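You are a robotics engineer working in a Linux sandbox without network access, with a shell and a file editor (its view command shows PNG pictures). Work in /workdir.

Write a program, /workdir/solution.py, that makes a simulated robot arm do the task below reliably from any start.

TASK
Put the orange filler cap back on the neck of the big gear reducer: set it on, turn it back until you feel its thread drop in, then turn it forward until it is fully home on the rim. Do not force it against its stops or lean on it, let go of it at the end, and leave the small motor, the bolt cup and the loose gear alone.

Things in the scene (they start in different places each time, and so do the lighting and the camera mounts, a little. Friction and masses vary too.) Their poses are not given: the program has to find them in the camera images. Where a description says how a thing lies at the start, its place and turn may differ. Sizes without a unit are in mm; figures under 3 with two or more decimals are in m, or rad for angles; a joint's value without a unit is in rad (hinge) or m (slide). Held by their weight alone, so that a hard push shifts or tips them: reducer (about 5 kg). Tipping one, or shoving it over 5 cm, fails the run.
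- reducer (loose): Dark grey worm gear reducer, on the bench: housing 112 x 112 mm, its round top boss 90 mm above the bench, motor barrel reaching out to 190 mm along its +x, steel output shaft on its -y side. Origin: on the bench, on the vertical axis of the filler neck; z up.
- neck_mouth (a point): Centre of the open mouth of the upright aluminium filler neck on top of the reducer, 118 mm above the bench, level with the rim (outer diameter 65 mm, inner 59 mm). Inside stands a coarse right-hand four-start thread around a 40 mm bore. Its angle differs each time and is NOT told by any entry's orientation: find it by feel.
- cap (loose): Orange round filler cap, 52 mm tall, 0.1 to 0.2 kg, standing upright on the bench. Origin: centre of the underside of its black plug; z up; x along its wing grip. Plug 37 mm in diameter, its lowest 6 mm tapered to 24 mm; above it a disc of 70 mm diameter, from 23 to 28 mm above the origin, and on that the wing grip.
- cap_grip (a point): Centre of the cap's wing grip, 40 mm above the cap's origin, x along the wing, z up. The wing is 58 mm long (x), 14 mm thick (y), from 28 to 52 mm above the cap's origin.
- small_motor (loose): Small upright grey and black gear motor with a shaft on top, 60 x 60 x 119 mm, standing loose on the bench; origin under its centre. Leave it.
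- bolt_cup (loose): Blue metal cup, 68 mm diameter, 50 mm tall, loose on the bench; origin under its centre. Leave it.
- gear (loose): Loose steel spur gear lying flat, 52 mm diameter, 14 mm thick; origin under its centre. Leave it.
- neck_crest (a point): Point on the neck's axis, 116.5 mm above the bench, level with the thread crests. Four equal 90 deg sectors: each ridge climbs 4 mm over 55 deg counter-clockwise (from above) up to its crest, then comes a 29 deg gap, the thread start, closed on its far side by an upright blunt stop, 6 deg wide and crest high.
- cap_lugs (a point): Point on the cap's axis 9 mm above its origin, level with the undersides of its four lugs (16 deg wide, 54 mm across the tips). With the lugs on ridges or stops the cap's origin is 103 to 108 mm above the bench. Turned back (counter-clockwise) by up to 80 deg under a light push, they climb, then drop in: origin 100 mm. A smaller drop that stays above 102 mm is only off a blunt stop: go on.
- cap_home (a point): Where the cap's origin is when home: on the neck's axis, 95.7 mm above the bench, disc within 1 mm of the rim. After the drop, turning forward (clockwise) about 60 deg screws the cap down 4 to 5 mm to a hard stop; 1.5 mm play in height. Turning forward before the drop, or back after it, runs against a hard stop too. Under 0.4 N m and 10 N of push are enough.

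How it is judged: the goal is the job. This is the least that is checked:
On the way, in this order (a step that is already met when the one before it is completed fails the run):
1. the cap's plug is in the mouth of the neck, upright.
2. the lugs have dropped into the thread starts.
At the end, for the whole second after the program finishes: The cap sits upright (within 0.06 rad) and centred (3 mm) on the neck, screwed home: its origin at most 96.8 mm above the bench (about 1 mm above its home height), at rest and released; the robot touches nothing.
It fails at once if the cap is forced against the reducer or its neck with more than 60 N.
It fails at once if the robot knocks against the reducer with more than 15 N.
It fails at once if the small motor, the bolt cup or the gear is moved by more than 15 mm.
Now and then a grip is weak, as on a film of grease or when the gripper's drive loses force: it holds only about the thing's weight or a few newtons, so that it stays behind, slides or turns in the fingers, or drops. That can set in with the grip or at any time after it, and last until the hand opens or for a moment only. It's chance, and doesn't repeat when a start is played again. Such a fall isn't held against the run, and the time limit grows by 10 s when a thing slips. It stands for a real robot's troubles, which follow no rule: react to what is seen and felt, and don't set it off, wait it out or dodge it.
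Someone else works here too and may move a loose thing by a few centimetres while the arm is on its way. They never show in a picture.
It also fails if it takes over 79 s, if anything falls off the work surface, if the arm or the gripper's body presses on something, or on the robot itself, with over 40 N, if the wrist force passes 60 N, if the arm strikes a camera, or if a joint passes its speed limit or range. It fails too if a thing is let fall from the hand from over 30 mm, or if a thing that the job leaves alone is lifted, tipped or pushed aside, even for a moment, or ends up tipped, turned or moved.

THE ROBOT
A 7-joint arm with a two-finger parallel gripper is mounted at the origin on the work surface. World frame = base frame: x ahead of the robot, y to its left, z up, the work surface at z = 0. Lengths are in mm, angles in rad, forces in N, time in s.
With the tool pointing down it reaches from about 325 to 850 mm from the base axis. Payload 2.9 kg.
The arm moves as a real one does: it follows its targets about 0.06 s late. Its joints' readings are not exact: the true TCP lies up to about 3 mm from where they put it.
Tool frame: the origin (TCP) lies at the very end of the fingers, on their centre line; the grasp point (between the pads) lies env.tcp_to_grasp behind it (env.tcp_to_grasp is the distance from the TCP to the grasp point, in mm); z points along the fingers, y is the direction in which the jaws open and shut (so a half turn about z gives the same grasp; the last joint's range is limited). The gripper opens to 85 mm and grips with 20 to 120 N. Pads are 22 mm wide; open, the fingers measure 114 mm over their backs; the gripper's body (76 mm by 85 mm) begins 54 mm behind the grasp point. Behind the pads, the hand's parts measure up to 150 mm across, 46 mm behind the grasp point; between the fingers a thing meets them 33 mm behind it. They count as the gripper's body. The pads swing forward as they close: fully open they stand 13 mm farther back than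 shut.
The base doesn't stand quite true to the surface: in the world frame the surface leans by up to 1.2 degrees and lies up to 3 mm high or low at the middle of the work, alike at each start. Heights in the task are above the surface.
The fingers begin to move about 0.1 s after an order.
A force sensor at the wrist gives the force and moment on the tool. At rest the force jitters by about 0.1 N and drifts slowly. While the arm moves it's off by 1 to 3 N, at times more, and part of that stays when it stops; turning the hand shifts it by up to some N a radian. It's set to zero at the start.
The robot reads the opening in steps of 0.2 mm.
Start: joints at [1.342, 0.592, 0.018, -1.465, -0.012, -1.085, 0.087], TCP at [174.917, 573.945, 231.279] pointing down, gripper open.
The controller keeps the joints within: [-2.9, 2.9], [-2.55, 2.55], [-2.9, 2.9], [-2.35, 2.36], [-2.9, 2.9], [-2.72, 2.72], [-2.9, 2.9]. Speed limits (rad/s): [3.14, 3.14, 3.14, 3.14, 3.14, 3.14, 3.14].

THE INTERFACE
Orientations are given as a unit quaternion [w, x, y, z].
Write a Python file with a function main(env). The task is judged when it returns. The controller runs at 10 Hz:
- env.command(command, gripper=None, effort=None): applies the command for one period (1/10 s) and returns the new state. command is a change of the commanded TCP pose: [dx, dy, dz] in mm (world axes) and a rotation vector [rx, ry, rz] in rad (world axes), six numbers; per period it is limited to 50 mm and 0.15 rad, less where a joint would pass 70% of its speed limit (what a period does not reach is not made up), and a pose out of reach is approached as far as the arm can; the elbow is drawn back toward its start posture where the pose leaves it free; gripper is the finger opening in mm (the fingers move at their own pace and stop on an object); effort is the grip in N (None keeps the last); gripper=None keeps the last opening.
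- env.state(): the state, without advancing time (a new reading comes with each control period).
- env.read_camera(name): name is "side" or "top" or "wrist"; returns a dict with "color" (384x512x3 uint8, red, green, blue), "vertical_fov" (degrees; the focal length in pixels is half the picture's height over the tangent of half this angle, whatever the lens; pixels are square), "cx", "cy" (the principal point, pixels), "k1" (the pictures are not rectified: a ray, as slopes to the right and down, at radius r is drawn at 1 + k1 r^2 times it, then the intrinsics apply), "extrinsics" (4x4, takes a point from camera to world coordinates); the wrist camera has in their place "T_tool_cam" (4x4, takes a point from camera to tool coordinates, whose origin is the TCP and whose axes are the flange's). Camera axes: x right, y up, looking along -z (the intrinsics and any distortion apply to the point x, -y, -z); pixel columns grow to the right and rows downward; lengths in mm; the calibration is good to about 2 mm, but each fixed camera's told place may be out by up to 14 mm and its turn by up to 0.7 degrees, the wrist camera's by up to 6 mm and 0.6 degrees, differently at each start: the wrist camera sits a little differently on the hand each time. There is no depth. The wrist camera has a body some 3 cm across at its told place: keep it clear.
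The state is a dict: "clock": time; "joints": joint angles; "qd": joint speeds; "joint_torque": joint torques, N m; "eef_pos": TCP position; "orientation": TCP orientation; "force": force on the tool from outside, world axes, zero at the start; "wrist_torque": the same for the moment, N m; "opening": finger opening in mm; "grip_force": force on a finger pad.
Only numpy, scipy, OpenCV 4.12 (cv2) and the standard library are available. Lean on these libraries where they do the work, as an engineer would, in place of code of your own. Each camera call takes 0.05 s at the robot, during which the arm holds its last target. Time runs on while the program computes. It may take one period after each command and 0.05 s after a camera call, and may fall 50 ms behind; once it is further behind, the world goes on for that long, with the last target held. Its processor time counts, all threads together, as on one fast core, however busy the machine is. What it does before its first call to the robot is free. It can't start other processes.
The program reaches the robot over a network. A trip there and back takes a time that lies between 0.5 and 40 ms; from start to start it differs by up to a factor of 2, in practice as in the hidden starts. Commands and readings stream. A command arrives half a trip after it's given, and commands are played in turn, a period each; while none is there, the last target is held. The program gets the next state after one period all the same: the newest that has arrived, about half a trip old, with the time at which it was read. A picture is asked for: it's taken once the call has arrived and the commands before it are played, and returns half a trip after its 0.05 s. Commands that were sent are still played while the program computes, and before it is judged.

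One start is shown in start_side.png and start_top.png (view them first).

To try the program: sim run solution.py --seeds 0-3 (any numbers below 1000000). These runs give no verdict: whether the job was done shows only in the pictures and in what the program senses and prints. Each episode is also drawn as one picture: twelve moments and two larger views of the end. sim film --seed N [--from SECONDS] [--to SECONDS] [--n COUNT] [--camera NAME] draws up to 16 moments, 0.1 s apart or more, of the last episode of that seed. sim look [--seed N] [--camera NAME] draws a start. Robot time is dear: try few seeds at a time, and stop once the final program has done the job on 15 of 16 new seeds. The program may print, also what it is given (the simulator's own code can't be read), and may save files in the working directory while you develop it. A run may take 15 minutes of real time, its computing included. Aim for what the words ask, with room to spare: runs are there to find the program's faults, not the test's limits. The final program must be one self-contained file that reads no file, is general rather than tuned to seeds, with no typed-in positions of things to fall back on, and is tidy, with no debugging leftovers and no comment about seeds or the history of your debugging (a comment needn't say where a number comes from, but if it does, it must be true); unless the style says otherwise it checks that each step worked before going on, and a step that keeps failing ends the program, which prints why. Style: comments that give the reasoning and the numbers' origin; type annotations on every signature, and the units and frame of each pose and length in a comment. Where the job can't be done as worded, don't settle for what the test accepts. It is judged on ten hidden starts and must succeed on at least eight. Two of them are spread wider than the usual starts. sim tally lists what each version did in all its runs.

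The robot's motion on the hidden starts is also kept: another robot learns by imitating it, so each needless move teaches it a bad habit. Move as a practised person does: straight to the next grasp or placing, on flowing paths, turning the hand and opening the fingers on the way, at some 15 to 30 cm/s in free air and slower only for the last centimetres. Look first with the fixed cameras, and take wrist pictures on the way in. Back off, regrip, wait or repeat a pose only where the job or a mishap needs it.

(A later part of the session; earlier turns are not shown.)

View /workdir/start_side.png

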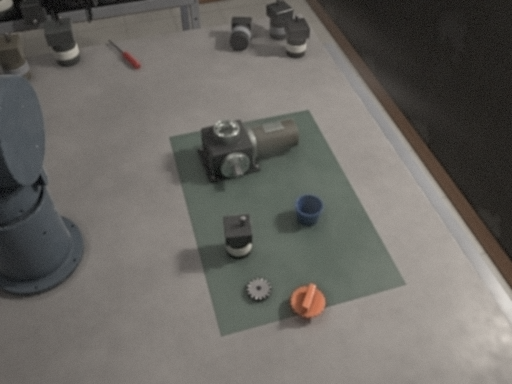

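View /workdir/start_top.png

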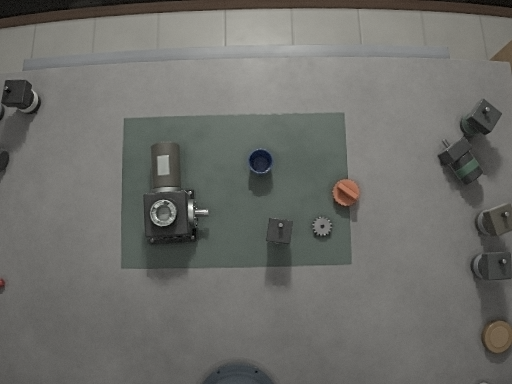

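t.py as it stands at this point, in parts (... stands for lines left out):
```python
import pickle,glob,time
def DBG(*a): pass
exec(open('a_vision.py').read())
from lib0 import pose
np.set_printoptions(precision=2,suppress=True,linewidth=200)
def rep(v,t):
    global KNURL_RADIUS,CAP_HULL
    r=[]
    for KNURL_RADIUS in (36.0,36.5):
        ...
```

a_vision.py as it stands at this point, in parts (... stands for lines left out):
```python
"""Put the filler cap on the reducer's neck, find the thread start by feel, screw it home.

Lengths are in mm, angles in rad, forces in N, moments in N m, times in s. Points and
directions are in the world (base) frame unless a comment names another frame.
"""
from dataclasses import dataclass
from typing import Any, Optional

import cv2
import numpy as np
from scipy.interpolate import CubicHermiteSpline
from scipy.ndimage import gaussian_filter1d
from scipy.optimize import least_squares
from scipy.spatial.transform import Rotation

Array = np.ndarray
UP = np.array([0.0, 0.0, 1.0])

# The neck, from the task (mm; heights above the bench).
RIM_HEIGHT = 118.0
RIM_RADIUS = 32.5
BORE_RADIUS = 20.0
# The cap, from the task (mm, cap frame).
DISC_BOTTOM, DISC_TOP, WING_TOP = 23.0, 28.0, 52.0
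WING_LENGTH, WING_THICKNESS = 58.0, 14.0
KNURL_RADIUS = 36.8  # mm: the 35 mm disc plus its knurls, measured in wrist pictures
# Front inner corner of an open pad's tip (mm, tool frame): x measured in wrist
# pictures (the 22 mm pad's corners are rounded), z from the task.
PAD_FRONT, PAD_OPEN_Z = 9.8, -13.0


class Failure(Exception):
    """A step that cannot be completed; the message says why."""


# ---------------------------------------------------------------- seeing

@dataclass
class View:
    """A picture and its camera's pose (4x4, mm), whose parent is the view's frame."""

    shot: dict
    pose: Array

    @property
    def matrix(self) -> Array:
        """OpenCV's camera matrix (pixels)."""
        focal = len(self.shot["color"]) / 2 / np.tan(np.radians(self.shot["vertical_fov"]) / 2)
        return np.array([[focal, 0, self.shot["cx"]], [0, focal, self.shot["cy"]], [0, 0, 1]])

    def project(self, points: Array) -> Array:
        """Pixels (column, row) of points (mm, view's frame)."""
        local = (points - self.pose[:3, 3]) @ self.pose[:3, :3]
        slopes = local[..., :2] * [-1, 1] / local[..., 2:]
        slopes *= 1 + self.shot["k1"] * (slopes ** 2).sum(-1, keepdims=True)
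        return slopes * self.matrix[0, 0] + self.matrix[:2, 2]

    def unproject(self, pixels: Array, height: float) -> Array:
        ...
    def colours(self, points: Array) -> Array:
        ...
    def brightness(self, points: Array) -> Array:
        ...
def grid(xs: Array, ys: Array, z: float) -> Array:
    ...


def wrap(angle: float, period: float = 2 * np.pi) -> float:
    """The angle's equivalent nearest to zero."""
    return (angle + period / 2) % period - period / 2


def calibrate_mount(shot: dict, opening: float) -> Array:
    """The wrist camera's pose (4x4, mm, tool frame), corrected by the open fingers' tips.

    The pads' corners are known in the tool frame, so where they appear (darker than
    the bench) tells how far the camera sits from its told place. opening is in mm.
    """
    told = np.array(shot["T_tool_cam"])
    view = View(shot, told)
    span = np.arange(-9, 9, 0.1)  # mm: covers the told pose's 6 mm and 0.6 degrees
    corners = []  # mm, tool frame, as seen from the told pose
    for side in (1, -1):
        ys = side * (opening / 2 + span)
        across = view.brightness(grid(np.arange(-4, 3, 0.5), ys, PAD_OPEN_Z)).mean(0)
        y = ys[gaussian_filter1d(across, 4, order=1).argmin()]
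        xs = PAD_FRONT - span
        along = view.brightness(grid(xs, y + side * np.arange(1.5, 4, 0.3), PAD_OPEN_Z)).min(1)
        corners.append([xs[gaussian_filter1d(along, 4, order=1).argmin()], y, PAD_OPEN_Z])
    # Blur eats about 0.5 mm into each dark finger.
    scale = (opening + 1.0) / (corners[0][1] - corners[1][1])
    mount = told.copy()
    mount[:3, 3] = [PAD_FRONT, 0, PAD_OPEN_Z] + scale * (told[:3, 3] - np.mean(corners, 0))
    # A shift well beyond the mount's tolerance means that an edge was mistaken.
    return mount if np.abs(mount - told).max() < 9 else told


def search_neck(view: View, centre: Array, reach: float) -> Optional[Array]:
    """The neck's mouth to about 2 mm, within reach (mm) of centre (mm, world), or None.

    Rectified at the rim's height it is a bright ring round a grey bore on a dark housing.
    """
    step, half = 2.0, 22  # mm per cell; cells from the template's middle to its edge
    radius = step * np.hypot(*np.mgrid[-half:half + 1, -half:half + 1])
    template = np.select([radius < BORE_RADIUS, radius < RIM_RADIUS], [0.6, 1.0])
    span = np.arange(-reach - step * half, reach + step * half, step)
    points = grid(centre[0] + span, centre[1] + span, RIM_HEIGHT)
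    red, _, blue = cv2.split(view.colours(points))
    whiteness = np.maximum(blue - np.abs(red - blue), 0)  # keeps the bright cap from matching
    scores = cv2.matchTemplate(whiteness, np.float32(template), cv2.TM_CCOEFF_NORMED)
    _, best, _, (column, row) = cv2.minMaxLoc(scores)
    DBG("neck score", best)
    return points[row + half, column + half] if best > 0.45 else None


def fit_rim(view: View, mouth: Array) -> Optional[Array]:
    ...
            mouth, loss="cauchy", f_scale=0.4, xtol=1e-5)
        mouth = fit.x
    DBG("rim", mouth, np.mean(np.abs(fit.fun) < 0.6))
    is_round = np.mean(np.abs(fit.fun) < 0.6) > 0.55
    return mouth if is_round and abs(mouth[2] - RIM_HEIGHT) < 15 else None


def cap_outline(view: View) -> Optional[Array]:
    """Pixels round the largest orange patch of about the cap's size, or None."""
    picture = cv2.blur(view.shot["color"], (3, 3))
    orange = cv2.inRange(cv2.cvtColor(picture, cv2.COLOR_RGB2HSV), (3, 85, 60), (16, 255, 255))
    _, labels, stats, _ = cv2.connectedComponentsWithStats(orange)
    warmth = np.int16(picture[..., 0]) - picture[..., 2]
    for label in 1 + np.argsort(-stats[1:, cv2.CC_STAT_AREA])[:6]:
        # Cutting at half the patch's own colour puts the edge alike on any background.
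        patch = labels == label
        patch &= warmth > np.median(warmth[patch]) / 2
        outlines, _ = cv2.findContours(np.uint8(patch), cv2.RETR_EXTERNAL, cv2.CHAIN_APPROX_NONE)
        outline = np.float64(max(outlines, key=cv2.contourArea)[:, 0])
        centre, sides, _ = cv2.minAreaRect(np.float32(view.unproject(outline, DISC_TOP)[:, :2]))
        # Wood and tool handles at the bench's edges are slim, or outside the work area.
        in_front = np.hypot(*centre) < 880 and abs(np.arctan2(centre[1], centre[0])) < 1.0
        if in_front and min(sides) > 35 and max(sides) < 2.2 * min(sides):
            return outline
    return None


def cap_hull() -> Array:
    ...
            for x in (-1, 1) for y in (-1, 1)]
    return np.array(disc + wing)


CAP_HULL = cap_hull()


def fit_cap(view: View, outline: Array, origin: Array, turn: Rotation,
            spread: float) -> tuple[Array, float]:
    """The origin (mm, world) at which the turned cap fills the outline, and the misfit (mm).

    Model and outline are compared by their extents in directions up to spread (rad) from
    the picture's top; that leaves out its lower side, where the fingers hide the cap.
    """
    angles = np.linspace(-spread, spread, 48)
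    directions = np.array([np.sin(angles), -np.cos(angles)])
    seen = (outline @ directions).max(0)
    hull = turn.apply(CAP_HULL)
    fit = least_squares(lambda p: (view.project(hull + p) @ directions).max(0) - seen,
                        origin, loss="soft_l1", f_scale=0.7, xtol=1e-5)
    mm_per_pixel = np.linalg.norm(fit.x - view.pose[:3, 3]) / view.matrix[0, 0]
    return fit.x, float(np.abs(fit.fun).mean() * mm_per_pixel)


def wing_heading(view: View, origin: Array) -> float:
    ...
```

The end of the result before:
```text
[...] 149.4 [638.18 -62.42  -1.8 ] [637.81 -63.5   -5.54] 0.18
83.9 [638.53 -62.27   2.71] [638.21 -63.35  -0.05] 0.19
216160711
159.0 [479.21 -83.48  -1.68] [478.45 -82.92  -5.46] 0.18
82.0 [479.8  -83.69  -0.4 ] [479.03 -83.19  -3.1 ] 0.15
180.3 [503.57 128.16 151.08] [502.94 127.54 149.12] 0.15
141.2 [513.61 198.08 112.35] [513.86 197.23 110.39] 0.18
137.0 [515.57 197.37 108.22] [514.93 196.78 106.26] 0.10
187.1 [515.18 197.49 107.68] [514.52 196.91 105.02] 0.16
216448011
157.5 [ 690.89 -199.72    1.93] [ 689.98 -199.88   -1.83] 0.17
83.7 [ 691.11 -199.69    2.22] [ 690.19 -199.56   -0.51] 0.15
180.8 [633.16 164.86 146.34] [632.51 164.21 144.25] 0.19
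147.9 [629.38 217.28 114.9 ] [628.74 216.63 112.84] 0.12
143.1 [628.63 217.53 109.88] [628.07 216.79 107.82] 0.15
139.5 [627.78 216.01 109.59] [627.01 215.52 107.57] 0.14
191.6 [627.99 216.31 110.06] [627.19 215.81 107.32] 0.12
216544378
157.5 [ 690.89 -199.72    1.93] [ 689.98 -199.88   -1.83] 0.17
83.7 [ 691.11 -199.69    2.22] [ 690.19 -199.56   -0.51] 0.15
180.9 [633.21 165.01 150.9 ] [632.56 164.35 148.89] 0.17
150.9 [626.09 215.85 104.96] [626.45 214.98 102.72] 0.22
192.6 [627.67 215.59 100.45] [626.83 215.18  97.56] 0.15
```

```bash
cd /workdir; python3 - <<'E'
s=open('a_vision.py').read()
s=s.replace('KNURL_RADIUS = 36.8','KNURL_RADIUS = 37.0')
i=s.index('"""Put'); j=s.index('from dataclasses')
s='''"""Put the filler cap on the reducer's neck, find the thread starts by feel, screw it home.

The top camera finds cap and neck roughly and the wrist camera refines both on the way in.
The arm's joints stick and slip by 2 to 3 mm, which on a firmly held cap means pushes of
some 30 N. So once the cap is set on, the fingers go slack and drive the wing as a spanner
does: the cap's own weight is the light push, and it climbs, drops and centres freely. The
wrist moment tells when the lugs catch in the thread starts and when the cap is home, and
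the cap's height in a wrist picture confirms both.

Lengths are in mm, angles in rad, forces in N, moments in N m and times in s. "World" is
the robot's base frame.
"""
'''+s[j:]
s=s.replace('''    """A step that cannot be completed; the message says why."""
''','''    """The job cannot go on; the message says why."""


class Mishap(Exception):
    """A step did not work but can be tried again; the message says what was wrong."""


@dataclass
class Cap:
    """The cap's pose."""

    origin: Array  # mm, world
    turn: Rotation  # world

    @property
    def axis(self) -> Array:
        """The cap's z (unit vector, world)."""
        return self.turn.apply(UP)
''')
s=s.replace('''def calibrate_mount(''','''def heading(direction: Array) -> float:
    """Angle (rad about world z) of a vector in the world frame."""
    return float(np.arctan2(direction[1], direction[0]))


def yaw_of(turn: Rotation) -> float:
    """Angle (rad about world z) of a frame's x axis."""
    return heading(turn.as_matrix()[:, 0])


def about_z(angle: float) -> Rotation:
    """A turn about z by angle (rad)."""
    return Rotation.from_rotvec(angle * UP)


def calibrate_mount(''').replace("abs(np.arctan2(centre[1], centre[0]))","abs(heading(centre))")
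i=s.index("def search_neck"); j=s.index("def cap_outline")
s=s[:i]+'''def search_neck(view: View, centre: Array, reach: float) -> list[Array]:
    """Likely mouths (mm, world; to 2 mm, best first) within reach (mm) of centre (mm, world).

    Rectified at the rim's height the neck is a bright ring round a grey bore, on a dark housing.
    """
    step, half = 2.0, 22  # mm per cell; cells from the template's middle to its edge
    radius = step * np.hypot(*np.mgrid[-half:half + 1, -half:half + 1])
    template = np.select([radius < BORE_RADIUS, radius < RIM_RADIUS], [0.6, 1.0])
    span = np.arange(-reach - step * half, reach + step * half, step)
    points = grid(centre[0] + span, centre[1] + span, RIM_HEIGHT)
    red, _, blue = cv2.split(view.colours(points))
    whiteness = np.maximum(blue - np.abs(red - blue), blue / 2)  # the bright cap must not match
    scores = cv2.matchTemplate(whiteness, np.float32(template), cv2.TM_CCOEFF_NORMED)
    # The neck scores about 0.8 in full view and about 0.5 when the held cap hides a part.
    peaks = (scores == cv2.dilate(scores, np.ones((9, 9)))) & (scores > 0.3)
    return list(points[half:-half, half:-half][peaks][np.argsort(-scores[peaks])[:3]])


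def fit_rim(view: View, mouth: Array) -> Optional[Array]:
    """The mouth (mm, world), refined by the rim's outer edge; None if that is no circle."""
    angles = np.linspace(0, 2 * np.pi, 90, endpoint=False)
    spokes = np.c_[np.cos(angles), np.sin(angles), np.zeros_like(angles)]
    red, _, blue = view.colours(mouth + RIM_RADIUS * spokes[None])[0].T
    spokes = spokes[red - blue < 40]  # leaves out what the held cap hides
    if len(spokes) < len(angles) / 2:
        return None
    for width in (5.0, 2.5):  # mm searched to each side of the expected edge
        points = mouth + spokes[:, None] * (RIM_RADIUS + np.arange(-width, width, 0.1))[:, None]
        falls = gaussian_filter1d(view.brightness(points), 4, order=1).argmin(1)
        edge = view.project(points[np.arange(len(spokes)), falls])
        fit = least_squares(
            lambda c: np.linalg.norm(view.unproject(edge, c[2]) - c, axis=1) - RIM_RADIUS,
            mouth, loss="cauchy", f_scale=0.4, xtol=1e-5, max_nfev=25)
        mouth = fit.x
    DBG("rim", mouth, len(spokes), np.sum(np.abs(fit.fun) < 0.6))
    is_round = np.sum(np.abs(fit.fun) < 0.6) > 0.55 * len(angles)
    return mouth if is_round and abs(mouth[2] - RIM_HEIGHT) < 15 else None


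def find_mouth(view: View, guess: Array) -> Optional[Array]:
    """The mouth (mm, world) in a wrist picture, even if moved off guess (mm, world), or None."""
    fits = (fit_rim(view, mouth) for mouth in search_neck(view, guess, 70))
    return next((mouth for mouth in fits if mouth is not None), None)


'''+s[j:]
i=s.index("def fit_cap")
s=s[:i]+'''def fit_cap(view: View, outline: Array, turn: Rotation, tipped: bool = False) -> tuple[Cap, float]:
    """The cap that fills the outline (pixels), and the mean misfit (mm).

    Model and outline are compared by their extents in many directions. A cap at the known
    turn (world) needs only the upper ones, which the fingers never hide; for a tipped cap
    all are used, and turn is only the fit's start.
    """
    spread = np.pi if tipped else 1.8
    angles = np.linspace(-spread, spread, 48)
    directions = np.array([np.sin(angles), -np.cos(angles)])
    seen = (outline @ directions).max(0) + 1.4  # pixels that blur takes off the knurls
    first = view.unproject(outline, DISC_TOP).mean(0) - turn.apply(DISC_TOP * UP)

    def posed(change: Array) -> Cap:
        """The cap after a shift (mm, world) and, if tipped, a turn (as mm at the disc's edge)."""
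        spin = change[3:] / KNURL_RADIUS if tipped else np.zeros(3)
        return Cap(first + change[:3], Rotation.from_rotvec(spin) * turn)

    def misfit(change: Array) -> Array:
        """Extents of the model less those of the outline (pixels)."""
        cap = posed(change)
        return (view.project(cap.turn.apply(CAP_HULL) + cap.origin) @ directions).max(0) - seen

    # The outline's size tells how far along the line of sight to start.
    sight = view.pose[:3, 3] - first - turn.apply(DISC_TOP * UP)
    mm_per_pixel = KNURL_RADIUS / cv2.minEnclosingCircle(np.float32(outline))[1]
    start = sight * (1 - mm_per_pixel * view.matrix[0, 0] / np.linalg.norm(sight))
    fit = least_squares(misfit, np.r_[start, np.zeros(3 * tipped)], loss="soft_l1", f_scale=0.7,
                        ftol=1e-4, max_nfev=25)
    return posed(fit.x), float(np.abs(fit.fun).mean() * mm_per_pixel)


def along_wing(view: View, cap: Cap) -> Rotation:
    """The cap's orientation (world), turned about its axis so that x runs along the wing.

    The wing's long edges are parallel to the disc, so rectified onto its plane they keep
    their direction and dominate the gradients there.
    """
    span = np.arange(-24, 24.1, 0.5)
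    patch = view.brightness(cap.origin + grid(span, span, DISC_TOP + 4) @ cap.turn.as_matrix().T)
    dx, dy = np.gradient(cv2.GaussianBlur(patch, (0, 0), 1.5))
    inside = np.hypot(span[:, None], span) < 21  # mm: short of the wing's ends
    across = np.angle(((dx + 1j * dy)[inside] ** 2).sum()) / 2
    return cap.turn * about_z(wrap(across + np.pi / 2, np.pi))


def find_cap(view: View, yaw: float, upright: bool = False) -> Cap:
    """The cap in a wrist picture; yaw (rad, world) is a guess of its wing's direction."""
    outline = cap_outline(view)
    if outline is None:
        raise Mishap("the cap is not in the wrist camera's view")
    cap, _ = fit_cap(view, outline, about_z(yaw))
    cap, misfit = fit_cap(view, outline, along_wing(view, cap))
    DBG("cap", cap.origin, yaw_of(cap.turn), misfit)
    # An upright cap fits to about 0.2 mm. One cut by the picture's edge cannot be judged yet.
    whole = outline.min() > 1 and (outline < np.array(view.shot["color"].shape[1::-1]) - 2).all()
    if upright or misfit < 0.6 or not whole:
        return cap
    # A fallen cap rests on its disc's edge and its plug, leaning 0.75 rad by their sizes.
    starts = [Rotation.from_euler("zyz", [spin, 0.75, lean])
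              for lean in np.arange(6) * np.pi / 3 for spin in (-np.pi / 4, np.pi / 4)]
    fallen, fallen_misfit = min((fit_cap(view, outline, turn, tipped=True) for turn in starts),
                                key=lambda fit: fit[1])
    DBG("fallen", fallen.origin, fallen.turn.as_euler("zyz"), fallen_misfit, (fallen.turn.inv() * along_wing(view, fallen)).as_rotvec())
    return fallen if fallen_misfit < misfit / 2 and fallen.axis[2] < np.cos(0.2) else cap


def survey_cap(view: View) -> Cap:
    """The cap, roughly and taken to stand on the bench, from a fixed camera's picture."""
    outline = cap_outline(view)
    if outline is None:
        raise Failure("the cap is nowhere to be seen")
    origin = view.unproject(outline, DISC_TOP).mean(0) - DISC_TOP * UP
    return Cap(origin, along_wing(view, Cap(origin, Rotation.identity())))


def survey_neck(view: View) -> Array:
    """The mouth (mm, world), roughly, from a fixed camera's picture."""
    mouths = search_neck(view, np.array([np.mean(REACH), 0.0]), 420)
    if not mouths:
        raise Failure("the reducer's neck is nowhere to be seen")
    return mouths[0]


def top_view(env: Any) -> View:
    """A picture of the top camera, in the world frame."""
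    shot = env.read_camera("top")
    return View(shot, np.array(shot["extrinsics"]))


# ---------------------------------------------------------------- moving

def pointing_down(yaw: float) -> Rotation:
    """Tool orientation (world) with the fingers down and the tool's x at yaw (rad)."""
    return Rotation.from_euler("xz", [np.pi, yaw])


def plan(start: Array, velocity: Array, goal: Array, end_velocity: Array,
         least_time: float = 0.0) -> Array:
    """One point per period on the quickest cubic within the limits (mm and mm/s, world)."""
    for count in range(max(2, int(np.ceil(least_time / PERIOD))), 80):
        times = PERIOD * np.arange(count + 1)
        path = CubicHermiteSpline(times[[0, -1]], [start, goal], [velocity, end_velocity])
        if (np.linalg.norm(path(times[1:], 1), axis=1).max() <= FREE_SPEED
                and np.linalg.norm(path(times, 2), axis=1).max() <= FREE_ACCELERATION):
            break
    points = path(times[1:])
    # A long path that cuts close to the base is bowed outward to stay within reach.
    radii = np.hypot(*points[:, :2].T)
    bow = max(0.0, REACH[0] + 35 - radii.min()) * np.sin(np.pi * times[1:] / times[-1]) ** 2
    points[:, :2] *= (1 + bow / radii)[:, None]
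    return points


class Arm:
    """Keeps the commanded pose, streams motions and takes wrist pictures."""

    def __init__(self, env: Any) -> None:
        self.env = env
        self.state = env.state()
        self.target = START_TCP.copy()  # wanted TCP (mm, world)
        self.target_turn = pointing_down(yaw_of(self.turn))  # wanted orientation (world)
        self.velocity = STILL  # of the target (mm/s, world)
        self.trim = np.zeros(3)  # added to the target against joint friction (mm, world)
        self.carrying = False
        self.mount = calibrate_mount(env.read_camera("wrist"), self.state["opening"])

    @property
    def position(self) -> Array:
        """Measured TCP (mm, world)."""
        return np.array(self.state["eef_pos"])

    @property
    def turn(self) -> Rotation:
        """Measured tool orientation (world)."""
        return Rotation.from_quat(self.state["orientation"], scalar_first=True)

    @property
    def wrench(self) -> Array:
        """Force (N) and moment (N m) on the tool, in world axes."""
        return np.r_[self.state["force"], self.state["wrist_torque"]]

    def step(self, target: Array, turn: Rotation, opening: Optional[float] = None) -> None:
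        """Spend one period going to a TCP pose (mm, world); opening is in mm."""
        # Friction leaves the TCP up to 5 mm off, and a leaky trim takes most of that out.
        # At speed the arm's lag (about 0.07 s with the network's) would swamp the error.
        trim = 0.85 * self.trim
        if np.linalg.norm(self.velocity) < 100:
            trim += 0.25 * np.clip(self.target - 0.07 * self.velocity - self.position, -3, 3)
        shift = target - self.target
        spin = (turn * self.target_turn.inv()).as_rotvec()
        self.state = self.env.command(np.r_[shift + trim - self.trim, spin], opening, GRIP_FORCE)
        self.target, self.target_turn = np.array(target), turn
        self.velocity, self.trim = shift / PERIOD, trim
        if self.carrying and self.state["opening"] < WING_THICKNESS - 4:
            raise Mishap("the cap slipped out of the fingers")

    def set_fingers(self, opening: float, periods: int) -> None:
        """Hold the pose for some periods while the fingers move to opening (mm)."""
        for _ in range(periods):
            self.step(self.target, self.target_turn, opening)

    def glide(self, stations: list[tuple[Array, Array]], turn: Rotation,
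              opening: Optional[float] = None) -> None:
        """Flow through stations (TCP in mm, velocity in mm/s; world), turning on the way."""
        first_turn, first_force = self.target_turn, self.wrench[:3]
        spin = (turn * first_turn.inv()).as_rotvec()
        turning_time = 1.5 * np.linalg.norm(spin) / FREE_TURN_RATE  # eased: peak is 1.5 x mean
        points: list[Array] = []
        for here, there in zip([(self.target, self.velocity)] + stations, stations):
            least_time = turning_time - PERIOD * len(points) if there is stations[-1] else 0.0
            points.extend(plan(*here, *there, least_time))
        for count, point in enumerate(points, 1):
            share = count / len(points)
            eased = share * share * (3 - 2 * share)
            self.step(point, Rotation.from_rotvec(eased * spin) * first_turn, opening)
            if (first_force - self.wrench[:3]) @ self.velocity > BUMP * np.linalg.norm(self.velocity):
                self.step(self.position, self.target_turn)
                self.velocity = STILL
                raise Mishap("the hand met something on its way")
        self.velocity = stations[-1][1]

    def look(self) -> View:
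        """A wrist picture, in the world frame."""
        position, turn = self.position, self.turn
        shot = self.env.read_camera("wrist")
        self.state = self.env.state()
        share = 0.25  # measured: the exposure lies about this far between the two readings
        tool = np.eye(4)
        tool[:3, :3] = ((self.turn * turn.inv()) ** share * turn).as_matrix()
        tool[:3, 3] = position + share * (self.position - position)
        return View(shot, tool @ self.mount)

    def in_tool(self, view: View, point: Array) -> Array:
        """A point (mm, world) in the tool frame (mm) as it stood for a wrist picture."""
        return (self.mount @ np.linalg.solve(view.pose, np.r_[point, 1]))[:3]


# ---------------------------------------------------------------- the job

def height_on(mouth: Array, origin: Array) -> float:
    """Height (mm) above the bench of the cap's origin, judged by the mouth (both mm, world)."""
    return float(origin[2] - mouth[2] + RIM_HEIGHT)


def sits_in_neck(cap: Cap, mouth: Array) -> bool:
    """Whether the cap's plug stands in the bore under mouth (mm, world)."""
    return bool(np.hypot(*(cap.origin - mouth)[:2]) < 6 and cap.axis[2] > 0.98
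                and HOME_HEIGHT - 8 < height_on(mouth, cap.origin) < CREST_HEIGHT + 3.5)


def setting_yaw(cap: Cap, mouth: Array) -> float:
    """Tool yaw (rad, world) for setting the cap on mouth (mm, world).

    The camera should face the way the hand comes, to see the neck past the held cap; but
    the last joint must keep 1.9 of its 2.9 rad for turning back.
    """
    radial = heading(mouth)
    return radial + float(np.clip(wrap(heading(mouth - cap.origin) - radial), -0.8, 0.8))


def grasp_turn(cap: Cap, near_yaw: float) -> Rotation:
    """Of the two tool orientations (world) that grasp the wing, the one nearer near_yaw (rad)."""
    return min((cap.turn * pointing_down(yaw) for yaw in (0, np.pi)),
               key=lambda turn: abs(wrap(yaw_of(turn) - near_yaw)))


def straddle(arm: Arm, cap: Cap, mouth: Array) -> Cap:
    """Bring the open fingers down round the wing, looking on the way; mouth is in mm, world."""
    # Take the grasp that leaves least turning for the carry, within the last joint's range.
    radial = heading(cap.origin)
    near_yaw = radial if sits_in_neck(cap, mouth) else min(setting_yaw(cap, mouth), radial + 0.8)
    # Come down vertically from above the small motor's top: it may stand right beside the cap.
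    above = np.r_[cap.origin[:2], max(CLEAR_HEIGHT, cap.origin[2] + 110)]
    if np.linalg.norm(above - arm.target) > 25:
        yaw = yaw_of(grasp_turn(cap, near_yaw))
        arm.glide([(above, -110 * UP)], pointing_down(yaw), OPEN)
        cap, near_yaw = find_cap(arm.look(), yaw), float(np.clip(yaw, radial - 1.2, radial + 1.2))
    for _ in range(4):
        expected, turn = cap, grasp_turn(cap, near_yaw)
        arm.glide([(cap.origin + (WING_TOP + 25) * cap.axis, -70 * cap.axis)], turn, OPEN)
        cap = refind_cap(arm.look(), cap)
        turn = grasp_turn(cap, yaw_of(turn))
        # The open fingers clear the wing by 8 mm a side; if it has moved, line up again.
        aside = np.linalg.norm(np.cross(cap.origin - expected.origin, cap.axis))
        if aside < 6 and (turn * arm.target_turn.inv()).magnitude() < 0.25:
            arm.glide([(cap.origin + GRASP_HEIGHT * cap.axis, STILL)], turn)
            return cap
    raise Mishap("the cap does not keep still")


def grip(arm: Arm) -> None:
    """Close the fingers on the wing and check the grip."""
    for _ in range(6):
        arm.set_fingers(0.0, 1)
        if (arm.state["grip_force"] > 0.6 * GRIP_FORCE
                and abs(arm.state["opening"] - WING_THICKNESS) < 2):
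            arm.carrying = True
            return
    raise Mishap("the fingers did not close firmly on the wing")


def carry(arm: Arm, cap: Cap, mouth: Array) -> tuple[Array, Array]:
    """Carry the cap up to mouth (mm, world).

    Returns the mouth as seen now (mm, world) and the cap's origin in the hand (mm, tool
    frame). Both come from one picture, so the camera's errors cancel between them.
    """
    yaw = setting_yaw(cap, mouth)
    bearing = yaw + np.clip(wrap(heading(mouth - cap.origin) - yaw), -0.6, 0.6)
    inward = about_z(bearing).apply([1.0, 0.0, 0.0])
    # From 68 mm short the neck shows past the disc; the plug then passes 25 mm above the rim.
    lookout = mouth - 68 * inward + (25 + GRASP_HEIGHT) * UP
    stations = [(lookout, 70 * inward)]
    if arm.target[2] < CLEAR_HEIGHT - 60:
        stations.insert(0, (np.r_[arm.target[:2], CLEAR_HEIGHT - 20], 200 * UP))
    else:
        stations.insert(0, (arm.target + 30 * UP, 100 * UP))
    for _ in range(2):
        arm.glide(stations, pointing_down(yaw))
        view = arm.look()
        seen = find_mouth(view, mouth)
        if seen is not None:
            outline = cap_outline(view)
            if outline is None:
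                raise Mishap("the cap is not in the hand")
            return seen, arm.in_tool(view, fit_cap(view, outline, about_z(yaw))[0].origin)
        stations = [(lookout - 25 * inward + 110 * UP, STILL)]  # a wider view, if it was moved
    raise Failure("the wrist camera cannot find the neck")


def set_on(arm: Arm, mouth: Array, held: Array) -> Cap:
    """Lower the cap, held at held (mm, tool frame), into mouth (mm, world) until it rests."""
    turn = arm.target_turn
    offset = turn.apply(held)  # from the TCP to the cap's origin (mm, world)
    arm.glide([(mouth + 8 * UP - offset, -30 * UP)], turn)
    free = []  # force readings while the plug is still clear of the neck
    for _ in range(3):
        arm.step(arm.target - 3 * UP, turn)
        free.append(arm.wrench[:3])
    DBG("held", held, free)
    for _ in range(30):
        height = height_on(mouth, arm.position + offset)
        force = arm.wrench[:3] - np.median(free, axis=0)
        DBG("set", height, arm.position - arm.target, force, arm.state["grip_force"])
        # The taper may rub on its way in; only below that does a light force mean the lugs.
        if force[2] > (TOUCH if height < CREST_HEIGHT + 1.5 else 2.5 * TOUCH) or height < DROP_HEIGHT:
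            break
        # With the plug in the mouth the grip is eased, so that the wing slides rather than leans.
        sink = 2.2 if height > CREST_HEIGHT + 6 else 1.0
        give = np.clip(0.05 * force[:2], -0.5, 0.5)  # mm: follows the taper's side force
        arm.step(arm.target + np.r_[give, -sink], turn, LIGHT if height < RIM_HEIGHT - 2 else None)
    cap = find_cap(arm.look(), yaw_of(turn), upright=True)
    if not sits_in_neck(cap, mouth):
        raise Mishap("the plug did not go into the neck")
    arm.carrying = False
    return cap


def twist(arm: Arm, mouth: Array, steps: Array, tips: Array, stop: float) -> Optional[float]:
    """Turn the cap with slack fingers about mouth (mm, world) until stop (N m) is felt.

    Period by period, steps gives the turn (rad about world z) and tips the fingertips'
    height (mm above the bench). Returns the angle turned (rad), or None if nothing stopped it.
    """
    yaw, sense = yaw_of(arm.target_turn), np.sign(steps[0])
    relief = 0.0  # mm by which the hand yields upward when it bears on the cap
    recent = [arm.idle] * 5
    for count, (step, tip) in enumerate(zip(steps, tips), 1):
        yaw += step
        goal = mouth + (tip - RIM_HEIGHT + relief) * UP
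        arm.step(arm.target + np.clip(goal - arm.target, -1.5, 1.5), pointing_down(yaw), SLACK)
        # The sensor's zero wanders as the hand turns, so it is read off the last two seconds.
        load = arm.wrench - np.median(recent[-20:], axis=0)
        recent.append(arm.wrench)
        DBG("tw %.1f %.1f" % (np.degrees(yaw), height_on(mouth, arm.position)), arm.position - arm.target, load[:3], load[5], arm.state["grip_force"], arm.state["opening"])
        relief = 0.95 * relief + np.clip(0.2 * (load[2] - 3), 0, 1.5)
        drag = 0.01 * max(load[2], 0)  # N m: measured, 0.009 per newton of push on the ridges
        if -sense * load[5] > stop + drag:
            arm.step(arm.target, pointing_down(yaw - 2 * step))  # takes the load off at once
            return float(abs(steps[:count].sum()))
    return None


def turn_back(arm: Arm, cap: Cap, mouth: Array) -> None:
    """Turn the cap counter-clockwise on mouth (mm, world) until its lugs are in the starts."""
    # Dropped lugs catch 13 degrees on: at worst after a whole sector plus the fingers' slack.
    steps = np.full(int((np.pi / 2 + 0.35) / FEEL_STEP), FEEL_STEP)
    # The hand rises with the ridges, so that the pads' friction does not hold the cap down.
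    rise = np.minimum(RIDGE_RISE * np.cumsum(steps), 4.0)
    tips = height_on(mouth, cap.origin) + DISC_TOP + TIP_GAP + rise
    turned = twist(arm, mouth, steps, tips, CATCH_MOMENT)
    height = height_on(mouth, find_cap(arm.look(), yaw_of(arm.turn), upright=True).origin)
    DBG("BACK", turned, height)
    if turned is None or height > DROP_HEIGHT + 2.5:
        raise Mishap("the lugs did not drop into the thread starts")


def turn_home(arm: Arm, mouth: Array) -> None:
    """Turn the cap clockwise on mouth (mm, world), from the thread starts to its stop."""
    # From the catch to home is some 65 degrees plus the slack, together about 1.45 rad:
    # brisk for the first 1.2 rad, then at a pace at which the stop is felt in time.
    steps = -np.r_[np.full(16, 0.065), 0.055, 0.045, 0.035, np.full(30, 0.02)]
    top = DROP_HEIGHT + DISC_TOP + TIP_GAP + 2
    tips = top + np.maximum(3 * np.cumsum(steps), HOME_HEIGHT - DROP_HEIGHT)
    turned = twist(arm, mouth, steps, tips, HOME_MOMENT)
    DBG("HOME", turned)
    if turned is None or turned < 1.15:
        raise Mishap("the cap did not come to its stop where the thread ends")


def let_go(arm: Arm, mouth: Array) -> float:
    """Open, rise clear and check the cap on mouth (mm, world); returns its height (mm)."""
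    arm.set_fingers(OPEN, 1)
    cap = find_cap(arm.look(), yaw_of(arm.turn), upright=True)
    height = height_on(mouth, cap.origin)
    if not sits_in_neck(cap, mouth) or height > (HOME_HEIGHT + DROP_HEIGHT) / 2:
        raise Mishap(f"the cap stands {height - HOME_HEIGHT:.1f} mm above home")
    arm.glide([(arm.target + 60 * UP, STILL)], arm.target_turn)
    return height


def refind_cap(view: View, cap: Cap) -> Cap:
    """The cap in a closer wrist picture; a fallen one keeps the lean found from above."""
    outline = cap_outline(view)
    if outline is None:
        raise Mishap("the cap is not in the wrist camera's view")
    cap, _ = fit_cap(view, outline, cap.turn)
    cap, misfit = fit_cap(view, outline, along_wing(view, cap))
    DBG("recap", cap.origin, yaw_of(cap.turn), misfit)
    return cap


def recover(arm: Arm, mouth: Array) -> Cap:
    """After a mishap, rise clear and find the cap again; mouth is in mm, world."""
    arm.carrying = arm.carrying and abs(arm.state["opening"] - WING_THICKNESS) < 2
    yaw = yaw_of(arm.target_turn)
    if arm.carrying:
        arm.set_fingers(0.0, 2)
        return Cap(arm.target - about_z(yaw).apply([100.0, 0.0, GRASP_HEIGHT]), about_z(yaw))
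    if not arm.velocity.any() or arm.target[2] < mouth[2] + WING_TOP:
        arm.set_fingers(OPEN, 2)
    for height in (max(CLEAR_HEIGHT, min(arm.target[2] + 70, 210)), 340):  # mm, world
        arm.glide([(np.r_[arm.target[:2], height], STILL)], pointing_down(yaw), OPEN)
        view = arm.look()
        if cap_outline(view) is not None:
            return find_cap(view, yaw)
    arm.glide([(START_TCP, STILL)], pointing_down(heading(START_TCP)))  # out of the top view
    return survey_cap(top_view(arm.env))


def fit_filler_cap(env: Any) -> float:
    """Do the job, starting over from wherever a mishap leaves the cap; returns its height (mm)."""
    view = top_view(env)
    cap, mouth = survey_cap(view), survey_neck(view)
    arm = Arm(env)
    for attempt in range(ATTEMPTS):
        try:
            if attempt:
                cap = recover(arm, mouth)
            if not arm.carrying:
                cap = straddle(arm, cap, mouth)
            if not sits_in_neck(cap, mouth):
                grip(arm)
                mouth, held = carry(arm, cap, mouth)
                cap = set_on(arm, mouth, held)
            turn_back(arm, cap, mouth)
            turn_home(arm, mouth)
            return let_go(arm, mouth)
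        except Mishap as mishap:
            print(f"Attempt {attempt + 1}, at {arm.state['clock']:.1f} s: {mishap}.")
    raise Failure(f"all {ATTEMPTS} attempts went wrong")


def main(env: Any) -> None:
    """Do the job and say how it ended."""
    try:
        height = fit_filler_cap(env)
        print(f"The cap is home: its origin is seen {height:.1f} mm above the bench.")
    except Failure as failure:
        print(f"Stopped: {failure}.")
'''
s=s.replace('''PAD_FRONT, PAD_OPEN_Z = 9.8, -13.0
''','''PAD_FRONT, PAD_OPEN_Z = 9.8, -13.0
# The cap's origin on the neck, from the task (mm above the bench).
CREST_HEIGHT, DROP_HEIGHT, HOME_HEIGHT = 107.5, 100.0, 95.7
RIDGE_RISE = 4.0 / np.radians(55)  # mm per rad

# The robot, from the task.
PERIOD = 0.1
REACH = (325.0, 850.0)  # mm from the base axis
START_TCP = np.array([174.917, 573.945, 231.279])  # mm, world; the arm starts sagging below it

FREE_SPEED, FREE_ACCELERATION, FREE_TURN_RATE = 310.0, 900.0, 1.35  # mm/s, mm/s^2, rad/s
CLEAR_HEIGHT = 150.0  # mm, world: fingertips 30 mm above the neck and the small motor
GRASP_HEIGHT = 35.0  # mm, cap frame: fingertips 7 mm above the disc, 17 mm down the wing
TIP_GAP = 4.0  # mm from the disc up to the fingertips while turning
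GRIP_FORCE = 25.0  # ample for a cap of 2 N
# Finger openings (mm): narrow enough to miss the cap's neighbours; about 5 N of grip; slack.
OPEN, LIGHT, SLACK = 30.0, WING_THICKNESS - 0.15, WING_THICKNESS + 3.0
TOUCH, BUMP = 3.0, 14.0  # N: above the sensor's error when creeping, and when at speed
# The free cap turns with about 0.02 N m; both stops are felt well under the task's 0.4 N m.
CATCH_MOMENT, HOME_MOMENT = 0.09, 0.16
FEEL_STEP = 0.028  # rad per period while feeling for the thread starts
ATTEMPTS = 5
''').replace("UP = np.array([0.0, 0.0, 1.0])\n","UP = np.array([0.0, 0.0, 1.0])\nSTILL = np.zeros(3)\n")
s=s.replace("        self.carrying = False\n        self.mount","        self.carrying = False\n        self.idle = self.wrench  # the force sensor's latest reading in free air\n        self.mount")
s=s.replace("        self.velocity = stations[-1][1]\n","        self.velocity, self.idle = stations[-1][1], self.wrench\n")
s=s.replace('''        free.append(arm.wrench[:3])
    DBG("held", held, free)''','''        free.append(arm.wrench)
    arm.idle = np.median(free, axis=0)
    DBG("held", held, arm.idle)''').replace("arm.wrench[:3] - np.median(free, axis=0)","(arm.wrench - arm.idle)[:3]")
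open('src.py','w').write(s)
E
cat > mk.sh <<'E'
cat dev_head.py src.py $1 dev_tail.py > dev.py; grep -v '^ *DBG(' src.py > solution.py
E
sh mk.sh; sim run dev.py --seeds 6,16
```

```text
seed 6: ran (18.95 s)
  peaks (forces smoothed over 0.04 s; joint_speed as a share of its limit): {'wrist_N': 11.72, 'joint_speed': 0.27}
  printed:
    [3.79] cap [479.35 -83.29  -2.7 ] -0.558 0.148
    [4.37] recap [479.38 -83.5   -1.6 ] -0.565 0.159
    Attempt 1, at 5.4 s: the hand met something on its way.
    [7.73] rim [516.53 198.75 119.98] 90 80
    [8.73] held [ 1.35 -0.34 31.56] [ 0.2  -0.04 -0.83 -0.01 -0.02 -0.  ]
    [8.73] set 120.271 [-1.52 -2.67  3.27] [-0.3   0.    0.19] 26.097
    [8.83] set 116.959 [ 0.16 -0.25  2.16] [ 0.16  0.28 -0.04] 26.096
    [8.93] set 113.912 [0.42 0.67 1.31] [-0.16  0.33 -0.4 ] 26.096
    [9.03] set 111.584 [0.53 0.7  1.18] [-0.08  0.17 -0.08] 26.096
    [9.13] set 109.941 [0.57 0.53 0.54] [-0.13 -0.16 -0.41] 26.093
    [9.23] set 109.075 [0.15 0.27 0.68] [-0.18 -0.29 -0.24] 6.504
    [9.33] set 108.168 [-0.18  0.06  0.77] [ 0.05 -0.12 -0.29] 6.496
    [9.43] set 107.016 [-0.52 -0.12  0.62] [-0.6  -0.21 -0.34] 6.496
    [9.53] set 106.202 [0.29 0.27 0.8 ] [-0.2  -0.06  0.33] 6.496
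    [9.63] set 105.315 [0.42 0.24 0.92] [-1.89  0.42  7.38] 6.913
    [9.70] cap [517.27 199.04 107.75] 0.991 0.089
    [9.80] tw 64.3 136.7 [ 0.23 -1.3  -0.73] [-2.94 -0.58 10.97] -0.053 7.856 13.969
    [9.90] tw 65.9 136.2 [ 0.44 -0.84 -2.72] [-0.56  0.79  0.76] 0.001 0.0 16.946
    [10.00] tw 67.5 136.6 [ 0.73 -0.55 -2.93] [ 0.   -0.29  1.1 ] 0.003 0.0 16.946
    [10.10] tw 69.1 136.0 [ 0.04  2.63 -3.6 ] [ 0.83 -1.09  2.32] -0.039 1.065 16.946
    [10.20] tw 70.7 137.2 [-0.39  3.39 -2.46] [-0.24 -0.79  0.37] -0.01 0.31 16.946
    [10.30] tw 72.3 140.1 [0.73 2.81 0.4 ] [-0.09 -0.19  0.88] 0.001 0.0 16.946
    [10.40] tw 73.9 142.2 [2.2  1.43 2.44] [-0.96  0.17  0.48] -0.01 0.099 16.946
    [10.50] tw 75.5 142.8 [2.88 0.53 2.95] [-0.2   1.27  1.41] -0.009 0.368 16.946
    [10.60] tw 77.1 141.2 [ 0.19 -1.02  1.33] [ 0.15 -0.07  0.78] -0.005 0.322 16.946
    [10.70] tw 78.7 140.0 [-1.93 -1.75  0.03] [ 0.66 -0.13  0.76] -0.017 0.469 16.946
    [10.80] tw 80.3 139.9 [-1.8  -1.46 -0.13] [ 0.25 -0.27  0.66] -0.013 0.376 16.946
    [10.90] tw 81.9 139.7 [-1.63 -1.05 -0.41] [-0.18 -0.55  1.65] -0.029 0.665 16.946
    [11.00] tw 83.6 139.7 [-1.3  -0.65 -0.48] [-0.48 -0.14  2.62] -0.022 1.128 16.946
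    [11.10] tw 85.2 139.7 [-0.94 -0.47 -0.55] [-0.78  0.02  2.84] -0.033 1.338 16.946
    [11.20] tw 86.8 139.5 [-0.69 -0.35 -0.76] [ 0.05 -0.24  2.69] -0.025 1.355 16.946
    [11.30] tw 88.4 139.5 [-0.36 -0.15 -0.88] [-0.71 -0.26  2.54] -0.032 1.442 16.946
    [11.40] tw 90.0 139.5 [-0.12 -0.1  -0.97] [-0.96 -0.13  3.74] -0.046 2.016 16.946
    [11.50] tw 91.6 139.9 [ 0.07  0.21 -0.79] [-0.48  0.21 -1.21] 0.003 0.276 16.946
    [11.60] tw 93.2 140.9 [0.69 0.68 0.13] [-0.62  0.09 -0.91] -0.001 0.24 16.946
    [11.70] tw 94.8 141.5 [1.16 0.63 0.66] [-0.02  0.14 -0.96] -0.002 0.316 16.946
    [11.80] tw 96.4 141.8 [1.52 0.6  0.93] [-0.22 -0.11 -0.85] -0.004 0.453 16.946
    [11.90] tw 98.0 142.1 [1.75 0.69 1.09] [-1.16 -0.32 -0.81] -0.009 0.632 16.946
    [12.00] tw 99.6 142.1 [1.61 0.53 1.06] [-0.47 -0.1  -0.28] -0.002 0.601 16.946
    [12.10] tw 101.2 141.6 [0.03 0.03 0.44] [-0.1   0.5   0.66] -0.003 0.579 16.946
    [12.20] tw 102.8 141.2 [-1.07 -0.48 -0.08] [0.03 0.52 1.06] -0.011 0.777 16.946
    [12.30] tw 104.4 141.0 [-1.17 -0.52 -0.31] [-0.2   0.26  1.09] -0.007 0.719 16.946
    [12.40] tw 106.0 140.9 [-1.   -0.47 -0.54] [-0.54  0.4  -0.41] 0.009 0.065 16.946
    [12.50] tw 107.6 140.8 [-0.81 -0.29 -0.68] [-0.11  0.39 -0.66] 0.017 0.0 16.946
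    [12.60] tw 109.2 140.8 [-0.61 -0.26 -0.82] [-0.05 -0.13 -0.59] 0.012 0.0 16.946
    [12.70] tw 110.8 140.8 [-0.43 -0.16 -0.93] [-0.34  0.22 -0.7 ] 0.009 0.071 16.946
    [12.80] tw 112.4 140.8 [-0.31 -0.09 -1.  ] [-0.78  0.33 -0.85] 0.005 0.249 16.946
    [12.90] tw 114.0 141.8 [ 0.28  0.21 -0.1 ] [-0.45  0.47 -0.62] 0.016 0.183 16.946
    [13.00] tw 115.6 142.3 [0.54 0.33 0.3 ] [-0.47 -0.02 -0.76] 0.006 0.286 16.946
    [13.10] tw 117.2 142.5 [0.66 0.39 0.37] [-0.88 -0.12 -0.  ] -0.024 1.116 16.946
    [13.20] tw 118.8 142.5 [0.58 0.34 0.4 ] [-2.18  0.3   1.33] -0.077 2.889 16.946
    [13.30] tw 120.5 142.6 [0.53 0.33 0.52] [-3.73 -0.51  2.94] -0.167 5.523 16.946
    [13.47] cap [517.21 197.52 102.34] 2.02 0.101
    [13.47] BACK 1.008 100.37
    [13.57] tw 113.5 143.9 [ 0.59 -2.62  3.33] [-0.66  0.06  0.03] -0.006 0.545 16.946
    [13.67] tw 109.8 145.0 [ 1.52 -1.99  5.95] [-0.31  0.32  1.43] -0.011 0.014 16.946
    [13.77] tw 106.1 142.5 [ 0.37 -1.85  4.95] [-0.12  0.53  1.87] -0.01 0.166 16.946
    [13.87] tw 102.3 140.0 [-1.17 -1.7   3.86] [-0.05 -0.24  1.6 ] -0.007 0.161 16.946
    [13.97] tw 98.6 137.8 [-1.93 -1.73  3.25] [-0.79 -0.01  0.44] -0.004 0.04 16.946
    [14.07] tw 94.9 135.9 [-1.89 -1.61  2.84] [-0.7   0.12  0.99] -0.004 0.04 16.946
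    [14.17] tw 91.2 134.3 [-1.56 -1.44  1.64] [-0.39  0.31  1.66] -0.004 0.058 16.946
    [14.27] tw 87.4 133.7 [-0.66 -0.95  1.3 ] [-0.44 -0.13  0.63] -0.001 0.05 16.946
    [14.37] tw 83.7 133.7 [ 0.32 -0.51  1.46] [-0.38 -0.2   1.23] 0.009 0.023 16.946
    [14.47] tw 80.0 133.6 [ 0.86 -0.25  1.6 ] [-0.13  0.23  0.31] 0.001 0.021 16.946
    [14.57] tw 76.3 133.5 [ 1.01 -0.14  1.64] [0.07 0.05 0.21] -0.0 0.033 16.946
    [14.67] tw 72.6 133.2 [ 0.97 -0.21  1.57] [ 0.07 -0.28  0.2 ] 0.004 0.018 16.946
    [14.77] tw 68.8 133.0 [ 1.06 -0.18  1.54] [-0.34  0.29 -0.09] 0.005 0.036 16.946
    [14.87] tw 65.1 132.7 [ 1.19 -0.14  1.47] [-0.2  -0.1   0.11] 0.002 0.041 16.946
    [14.97] tw 61.4 132.5 [ 1.42 -0.03  1.47] [-0.27 -0.18 -0.11] 0.005 0.035 16.946
    [15.07] tw 57.7 132.3 [1.58 0.03 1.43] [0.57 0.02 0.31] 0.003 0.036 16.946
    [15.17] tw 54.5 132.1 [ 0.64 -0.37  1.36] [ 0.07  0.15 -0.15] 0.002 0.019 16.946
    [15.27] tw 51.9 131.9 [ 0.5  -0.42  1.3 ] [ 0.29  0.18 -0.2 ] 0.003 0.07 16.946
    [15.37] tw 49.9 131.7 [ 0.48 -0.37  1.26] [0.31 0.14 0.05] 0.004 0.035 16.946
    [15.47] tw 48.8 131.6 [ 0.48 -0.28  1.23] [ 0.02 -0.12 -0.13] 0.009 0.043 16.946
    [15.57] tw 47.6 130.9 [ 0.3  -0.11  0.57] [ 0.05  0.19 -0.04] 0.008 0.049 16.946
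    [15.67] tw 46.5 129.6 [-0.22  0.08 -0.65] [0.31 0.1  0.14] 0.001 0.043 16.946
    [15.77] tw 45.3 128.8 [-0.72  0.27 -1.4 ] [ 0.34 -0.56 -0.31] 0.005 0.035 16.946
    [15.87] tw 44.2 128.9 [-0.66  0.33 -1.24] [ 0.48 -0.51 -0.22] 0.01 0.031 16.946
    [15.97] tw 43.0 129.4 [-0.34  0.28 -0.7 ] [ 0.08 -0.28  0.35] 0.009 0.003 16.946
    [16.07] tw 41.9 129.6 [-0.25  0.29 -0.46] [ 0.    0.09 -0.07] 0.001 0.025 16.946
    [16.17] tw 40.8 129.7 [-0.25  0.34 -0.31] [-0.02 -0.24  0.04] 0.002 0.054 16.946
    [16.27] tw 39.6 129.8 [-0.16  0.32 -0.17] [ 0.8  -0.28 -0.63] 0.013 0.251 16.946
    [16.37] tw 38.5 129.8 [-0.06  0.3  -0.07] [ 0.86 -0.34 -0.68] 0.019 0.605 16.946
    [16.47] tw 37.3 129.9 [0.04 0.21 0.04] [ 1.57 -0.47 -0.59] 0.054 1.262 16.946
    [16.57] tw 36.2 129.9 [0.18 0.09 0.18] [ 2.1  -0.88 -0.54] 0.089 2.493 16.946
    [16.67] tw 35.0 129.9 [0.22 0.12 0.22] [ 2.23 -1.22 -0.59] 0.194 5.349 16.946
    [16.77] HOME 1.435
    [16.93] cap [516.27 198.18  97.93] 0.72 0.091
    The cap is home: its origin is seen 96.0 mm above the bench.
    log /workdir/d/r_216984803.pkl
seed 16: ran (17.97 s, 0.07 s of it while the program computed)
  peaks (forces smoothed over 0.04 s; joint_speed as a share of its limit): {'wrist_N': 13.1, 'joint_speed': 0.31}; upsets: ['cap was moved 20 mm at 3.5 s']
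  printed:
    [4.61] cap [ 583.58 -204.33    1.36] -0.796 0.15
    [5.29] recap [ 583.8  -204.43    0.87] -0.79 0.115
    [8.38] rim [437.73 160.96 119.51] 90 90
    [9.38] held [ 1.35  0.15 33.19] [-0.04  0.16 -1.48 -0.01 -0.01 -0.01]
    [9.38] set 118.085 [0.16 0.09 1.08] [-0.17  0.    0.  ] 26.093
    [9.47] set 115.87 [0.36 0.15 1.07] [ 0.16 -0.13  0.09] 26.092
    [9.57] set 114.139 [0.34 0.34 1.54] [-0.14 -0.25  0.42] 26.092
    [9.68] set 112.258 [0.42 0.45 1.86] [-0.07 -0.17  0.11] 26.091
    [9.78] set 110.042 [0.19 0.35 0.64] [ 0.15 -0.09  0.14] 6.079
    [9.88] set 108.754 [-0.17  0.11  0.35] [ 0.12 -0.29  0.44] 6.043
    [9.97] set 108.026 [-0.03  0.13  0.63] [-0.07 -0.18  0.32] 6.044
    [10.07] set 107.31 [0.14 0.14 0.91] [-0.09  0.13  0.02] 6.056
    [10.18] set 106.329 [0.16 0.12 0.93] [-0.74  0.43  3.61] 6.243
    [10.27] cap [438.17 161.47 108.12] 1.153 0.157
    [10.37] tw 67.2 139.1 [-0.31 -1.06  0.33] [-2.77  0.22 11.57] -0.088 7.283 13.969
    [10.47] tw 68.8 138.9 [ 0.43 -0.53 -1.33] [0.12 0.3  1.13] 0.007 0.106 16.946
    [10.57] tw 70.4 139.3 [ 0.75 -0.49 -1.12] [-0.86 -0.24  2.04] 0.002 0.402 16.946
    [10.67] tw 72.0 139.2 [ 0.63 -0.44 -1.25] [-1.06  0.19  2.17] -0.004 0.602 16.946
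    [10.77] tw 73.6 139.1 [ 0.46 -0.42 -1.37] [-1.7   0.19  3.15] -0.015 0.958 16.946
    [10.87] tw 75.2 139.0 [ 0.37  0.86 -1.6 ] [-1.35 -0.86  3.24] -0.023 1.201 16.946
    [10.97] tw 76.8 139.0 [-0.01  1.69 -1.71] [ 0.44 -0.68  3.02] -0.024 1.387 16.946
    [11.07] tw 78.4 139.6 [-0.82  1.81 -1.13] [-0.19 -0.9  -1.06] 0.001 0.266 16.946
    [11.17] tw 80.0 141.1 [-0.49  2.15  0.35] [-0.28  0.17 -0.01] 0.007 0.204 16.946
    [11.27] tw 81.6 142.1 [0.26 1.38 1.29] [0.55 0.18 0.21] 0.005 0.265 16.946
    [11.37] tw 83.2 142.3 [0.92 0.43 1.36] [ 0.23  0.45 -0.47] 0.003 0.294 16.946
    [11.47] tw 84.8 142.2 [ 1.1  -0.21  1.22] [-0.02  0.34 -0.05] 0.001 0.288 16.946
    [11.57] tw 86.4 142.1 [ 1.03 -0.2   1.1 ] [-0.86  0.08  1.59] -0.008 0.704 16.946
    [11.67] tw 88.0 142.2 [0.97 0.   1.07] [-2.19  0.23  2.44] -0.014 1.093 16.946
    [11.77] tw 89.6 141.6 [-0.11 -0.42  0.41] [ 0.22 -0.26  0.16] 0.009 0.101 16.946
    [11.87] tw 91.2 141.3 [-0.93 -0.91  0.03] [ 0.64 -0.17  2.02] -0.013 0.852 16.946
    [11.97] tw 92.8 141.2 [-1.1  -0.72 -0.13] [-0.45 -0.01  3.53] -0.041 1.982 16.946
    [12.07] tw 94.4 141.2 [-1.15 -0.45 -0.31] [-1.4   0.08  5.92] -0.098 3.732 16.946
    [12.17] tw 96.0 141.3 [-1.16 -0.37 -0.91] [-2.53 -0.34  7.7 ] -0.207 7.292 16.946
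    [12.35] cap [436.71 162.32 102.36] 1.63 0.162
    [12.35] BACK 0.532 100.855
    [12.45] tw 89.1 142.5 [-0.34 -2.15  1.87] [-0.67  0.36  0.88] -0.017 1.203 16.946
    [12.55] tw 85.4 143.2 [ 1.02 -1.48  3.98] [0.2  0.06 1.76] 0.004 0.326 16.946
    [12.65] tw 81.7 140.9 [ 0.09 -1.54  3.26] [ 0.01 -0.25  1.33] 0.004 0.0 16.946
    [12.75] tw 77.9 138.3 [-1.7  -1.74  2.15] [ 0.08 -0.43  1.1 ] 0.008 0.0 16.946
    [12.85] tw 74.2 136.3 [-2.64 -1.83  1.66] [-0.31 -0.23  1.22] 0.011 0.006 16.946
    [12.95] tw 70.5 134.7 [-2.5  -1.59  1.57] [-0.22 -0.21  0.53] 0.002 0.015 16.946
    [13.05] tw 66.8 133.4 [-1.95 -1.27  0.73] [-0.25 -0.41  0.41] 0.008 0.016 16.946
    [13.15] tw 63.0 132.7 [-1.01 -0.87  0.23] [ 0.06 -0.65  0.31] 0.002 0.005 16.946
    [13.25] tw 59.3 132.6 [ 0.07 -0.41  0.38] [-0.07  0.38  0.35] 0.005 0.139 16.946
    [13.35] tw 55.6 132.6 [ 0.82 -0.18  0.6 ] [-1.28 -0.23  0.66] 0.002 0.161 16.946
    [13.45] tw 51.9 132.5 [ 0.94 -0.13  0.6 ] [-1.19  0.23  0.8 ] -0.001 0.335 16.946
    [13.55] tw 48.1 132.2 [ 0.93 -0.19  0.56] [-0.66 -0.38  0.37] 0.0 0.26 16.946
    [13.65] tw 44.4 132.0 [ 1.01 -0.13  0.56] [-1.77  0.29  1.27] -0.002 0.487 16.946
    [13.75] tw 40.7 131.8 [ 1.02 -0.01  0.51] [-1.93  0.64  1.87] 0.006 0.967 16.946
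    [13.85] tw 37.0 131.6 [ 0.63 -0.28  0.53] [-0.15 -0.1   0.2 ] -0.006 0.104 16.946
    [13.95] tw 33.2 131.4 [ 0.51 -0.41  0.56] [-0.36 -0.22 -0.05] -0.006 0.092 16.946
    [14.05] tw 30.1 131.2 [ 0.42 -0.53  0.52] [-0.44 -0.13  0.01] -0.014 0.035 16.946
    [14.15] tw 27.5 131.0 [ 0.33 -0.46  0.38] [-0.16 -0.1   0.5 ] -0.013 0.075 16.946
    [14.25] tw 25.5 130.8 [ 0.24 -0.47  0.31] [-0.11  0.36  0.48] -0.013 0.046 16.946
    [14.35] tw 24.4 130.7 [ 0.15 -0.46  0.3 ] [-0.38  0.48  0.4 ] -0.015 0.016 16.946
    [14.45] tw 23.2 130.7 [ 0.05 -0.28  0.37] [-0.07  0.28  0.16] -0.009 0.0 16.946
    [14.55] tw 22.1 130.4 [0.12 0.21 0.09] [ 0.05  0.66 -0.09] -0.016 0.0 16.946
    [14.65] tw 20.9 129.9 [-0.13  0.43 -0.37] [-0.14  0.36  0.32] -0.019 0.0 16.946
    [14.75] tw 19.8 129.7 [-0.29  0.43 -0.52] [0.18 0.47 0.04] -0.007 0.0 16.946
    [14.85] tw 18.6 129.7 [-0.33  0.35 -0.39] [-0.09  0.26  0.24] -0.007 0.05 16.946
    [14.95] tw 17.5 129.9 [-0.27  0.3  -0.15] [-0.44  0.44 -0.03] -0.008 0.202 16.946
    [15.05] tw 16.3 130.0 [-0.24  0.25 -0.02] [-0.94  0.32  0.12] 0.004 0.407 16.946
    [15.15] tw 15.2 130.0 [-0.27  0.25  0.05] [-1.83  0.79  1.09] 0.02 0.812 16.946
    [15.25] tw 14.1 129.9 [-0.3   0.22  0.06] [-2.63  1.31  2.15] 0.053 1.75 16.946
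    [15.35] tw 12.9 129.9 [-0.36  0.28  0.05] [-3.55  2.21  3.4 ] 0.089 2.806 16.946
    [15.45] tw 11.8 129.8 [-0.44  0.35  0.01] [-4.67  2.77  4.92] 0.126 3.935 16.946
    [15.55] tw 10.6 129.9 [-0.49  0.4  -0.31] [-5.81  3.25  6.49] 0.18 5.294 16.946
    [15.65] tw 9.5 129.9 [-0.61  0.43 -0.95] [-6.33  4.55  6.3 ] 0.262 7.709 16.946
    [15.75] HOME 1.455
    [15.93] cap [437.93 161.66  98.69] 0.187 0.111
    The cap is home: its origin is seen 97.2 mm above the bench.
    log /workdir/d/r_216983301.pkl
seed 6 drawn, picture: /workdir/pics/film_14_6.png
seed 16 drawn, picture: /workdir/pics/film_14_16.png
2 run
```

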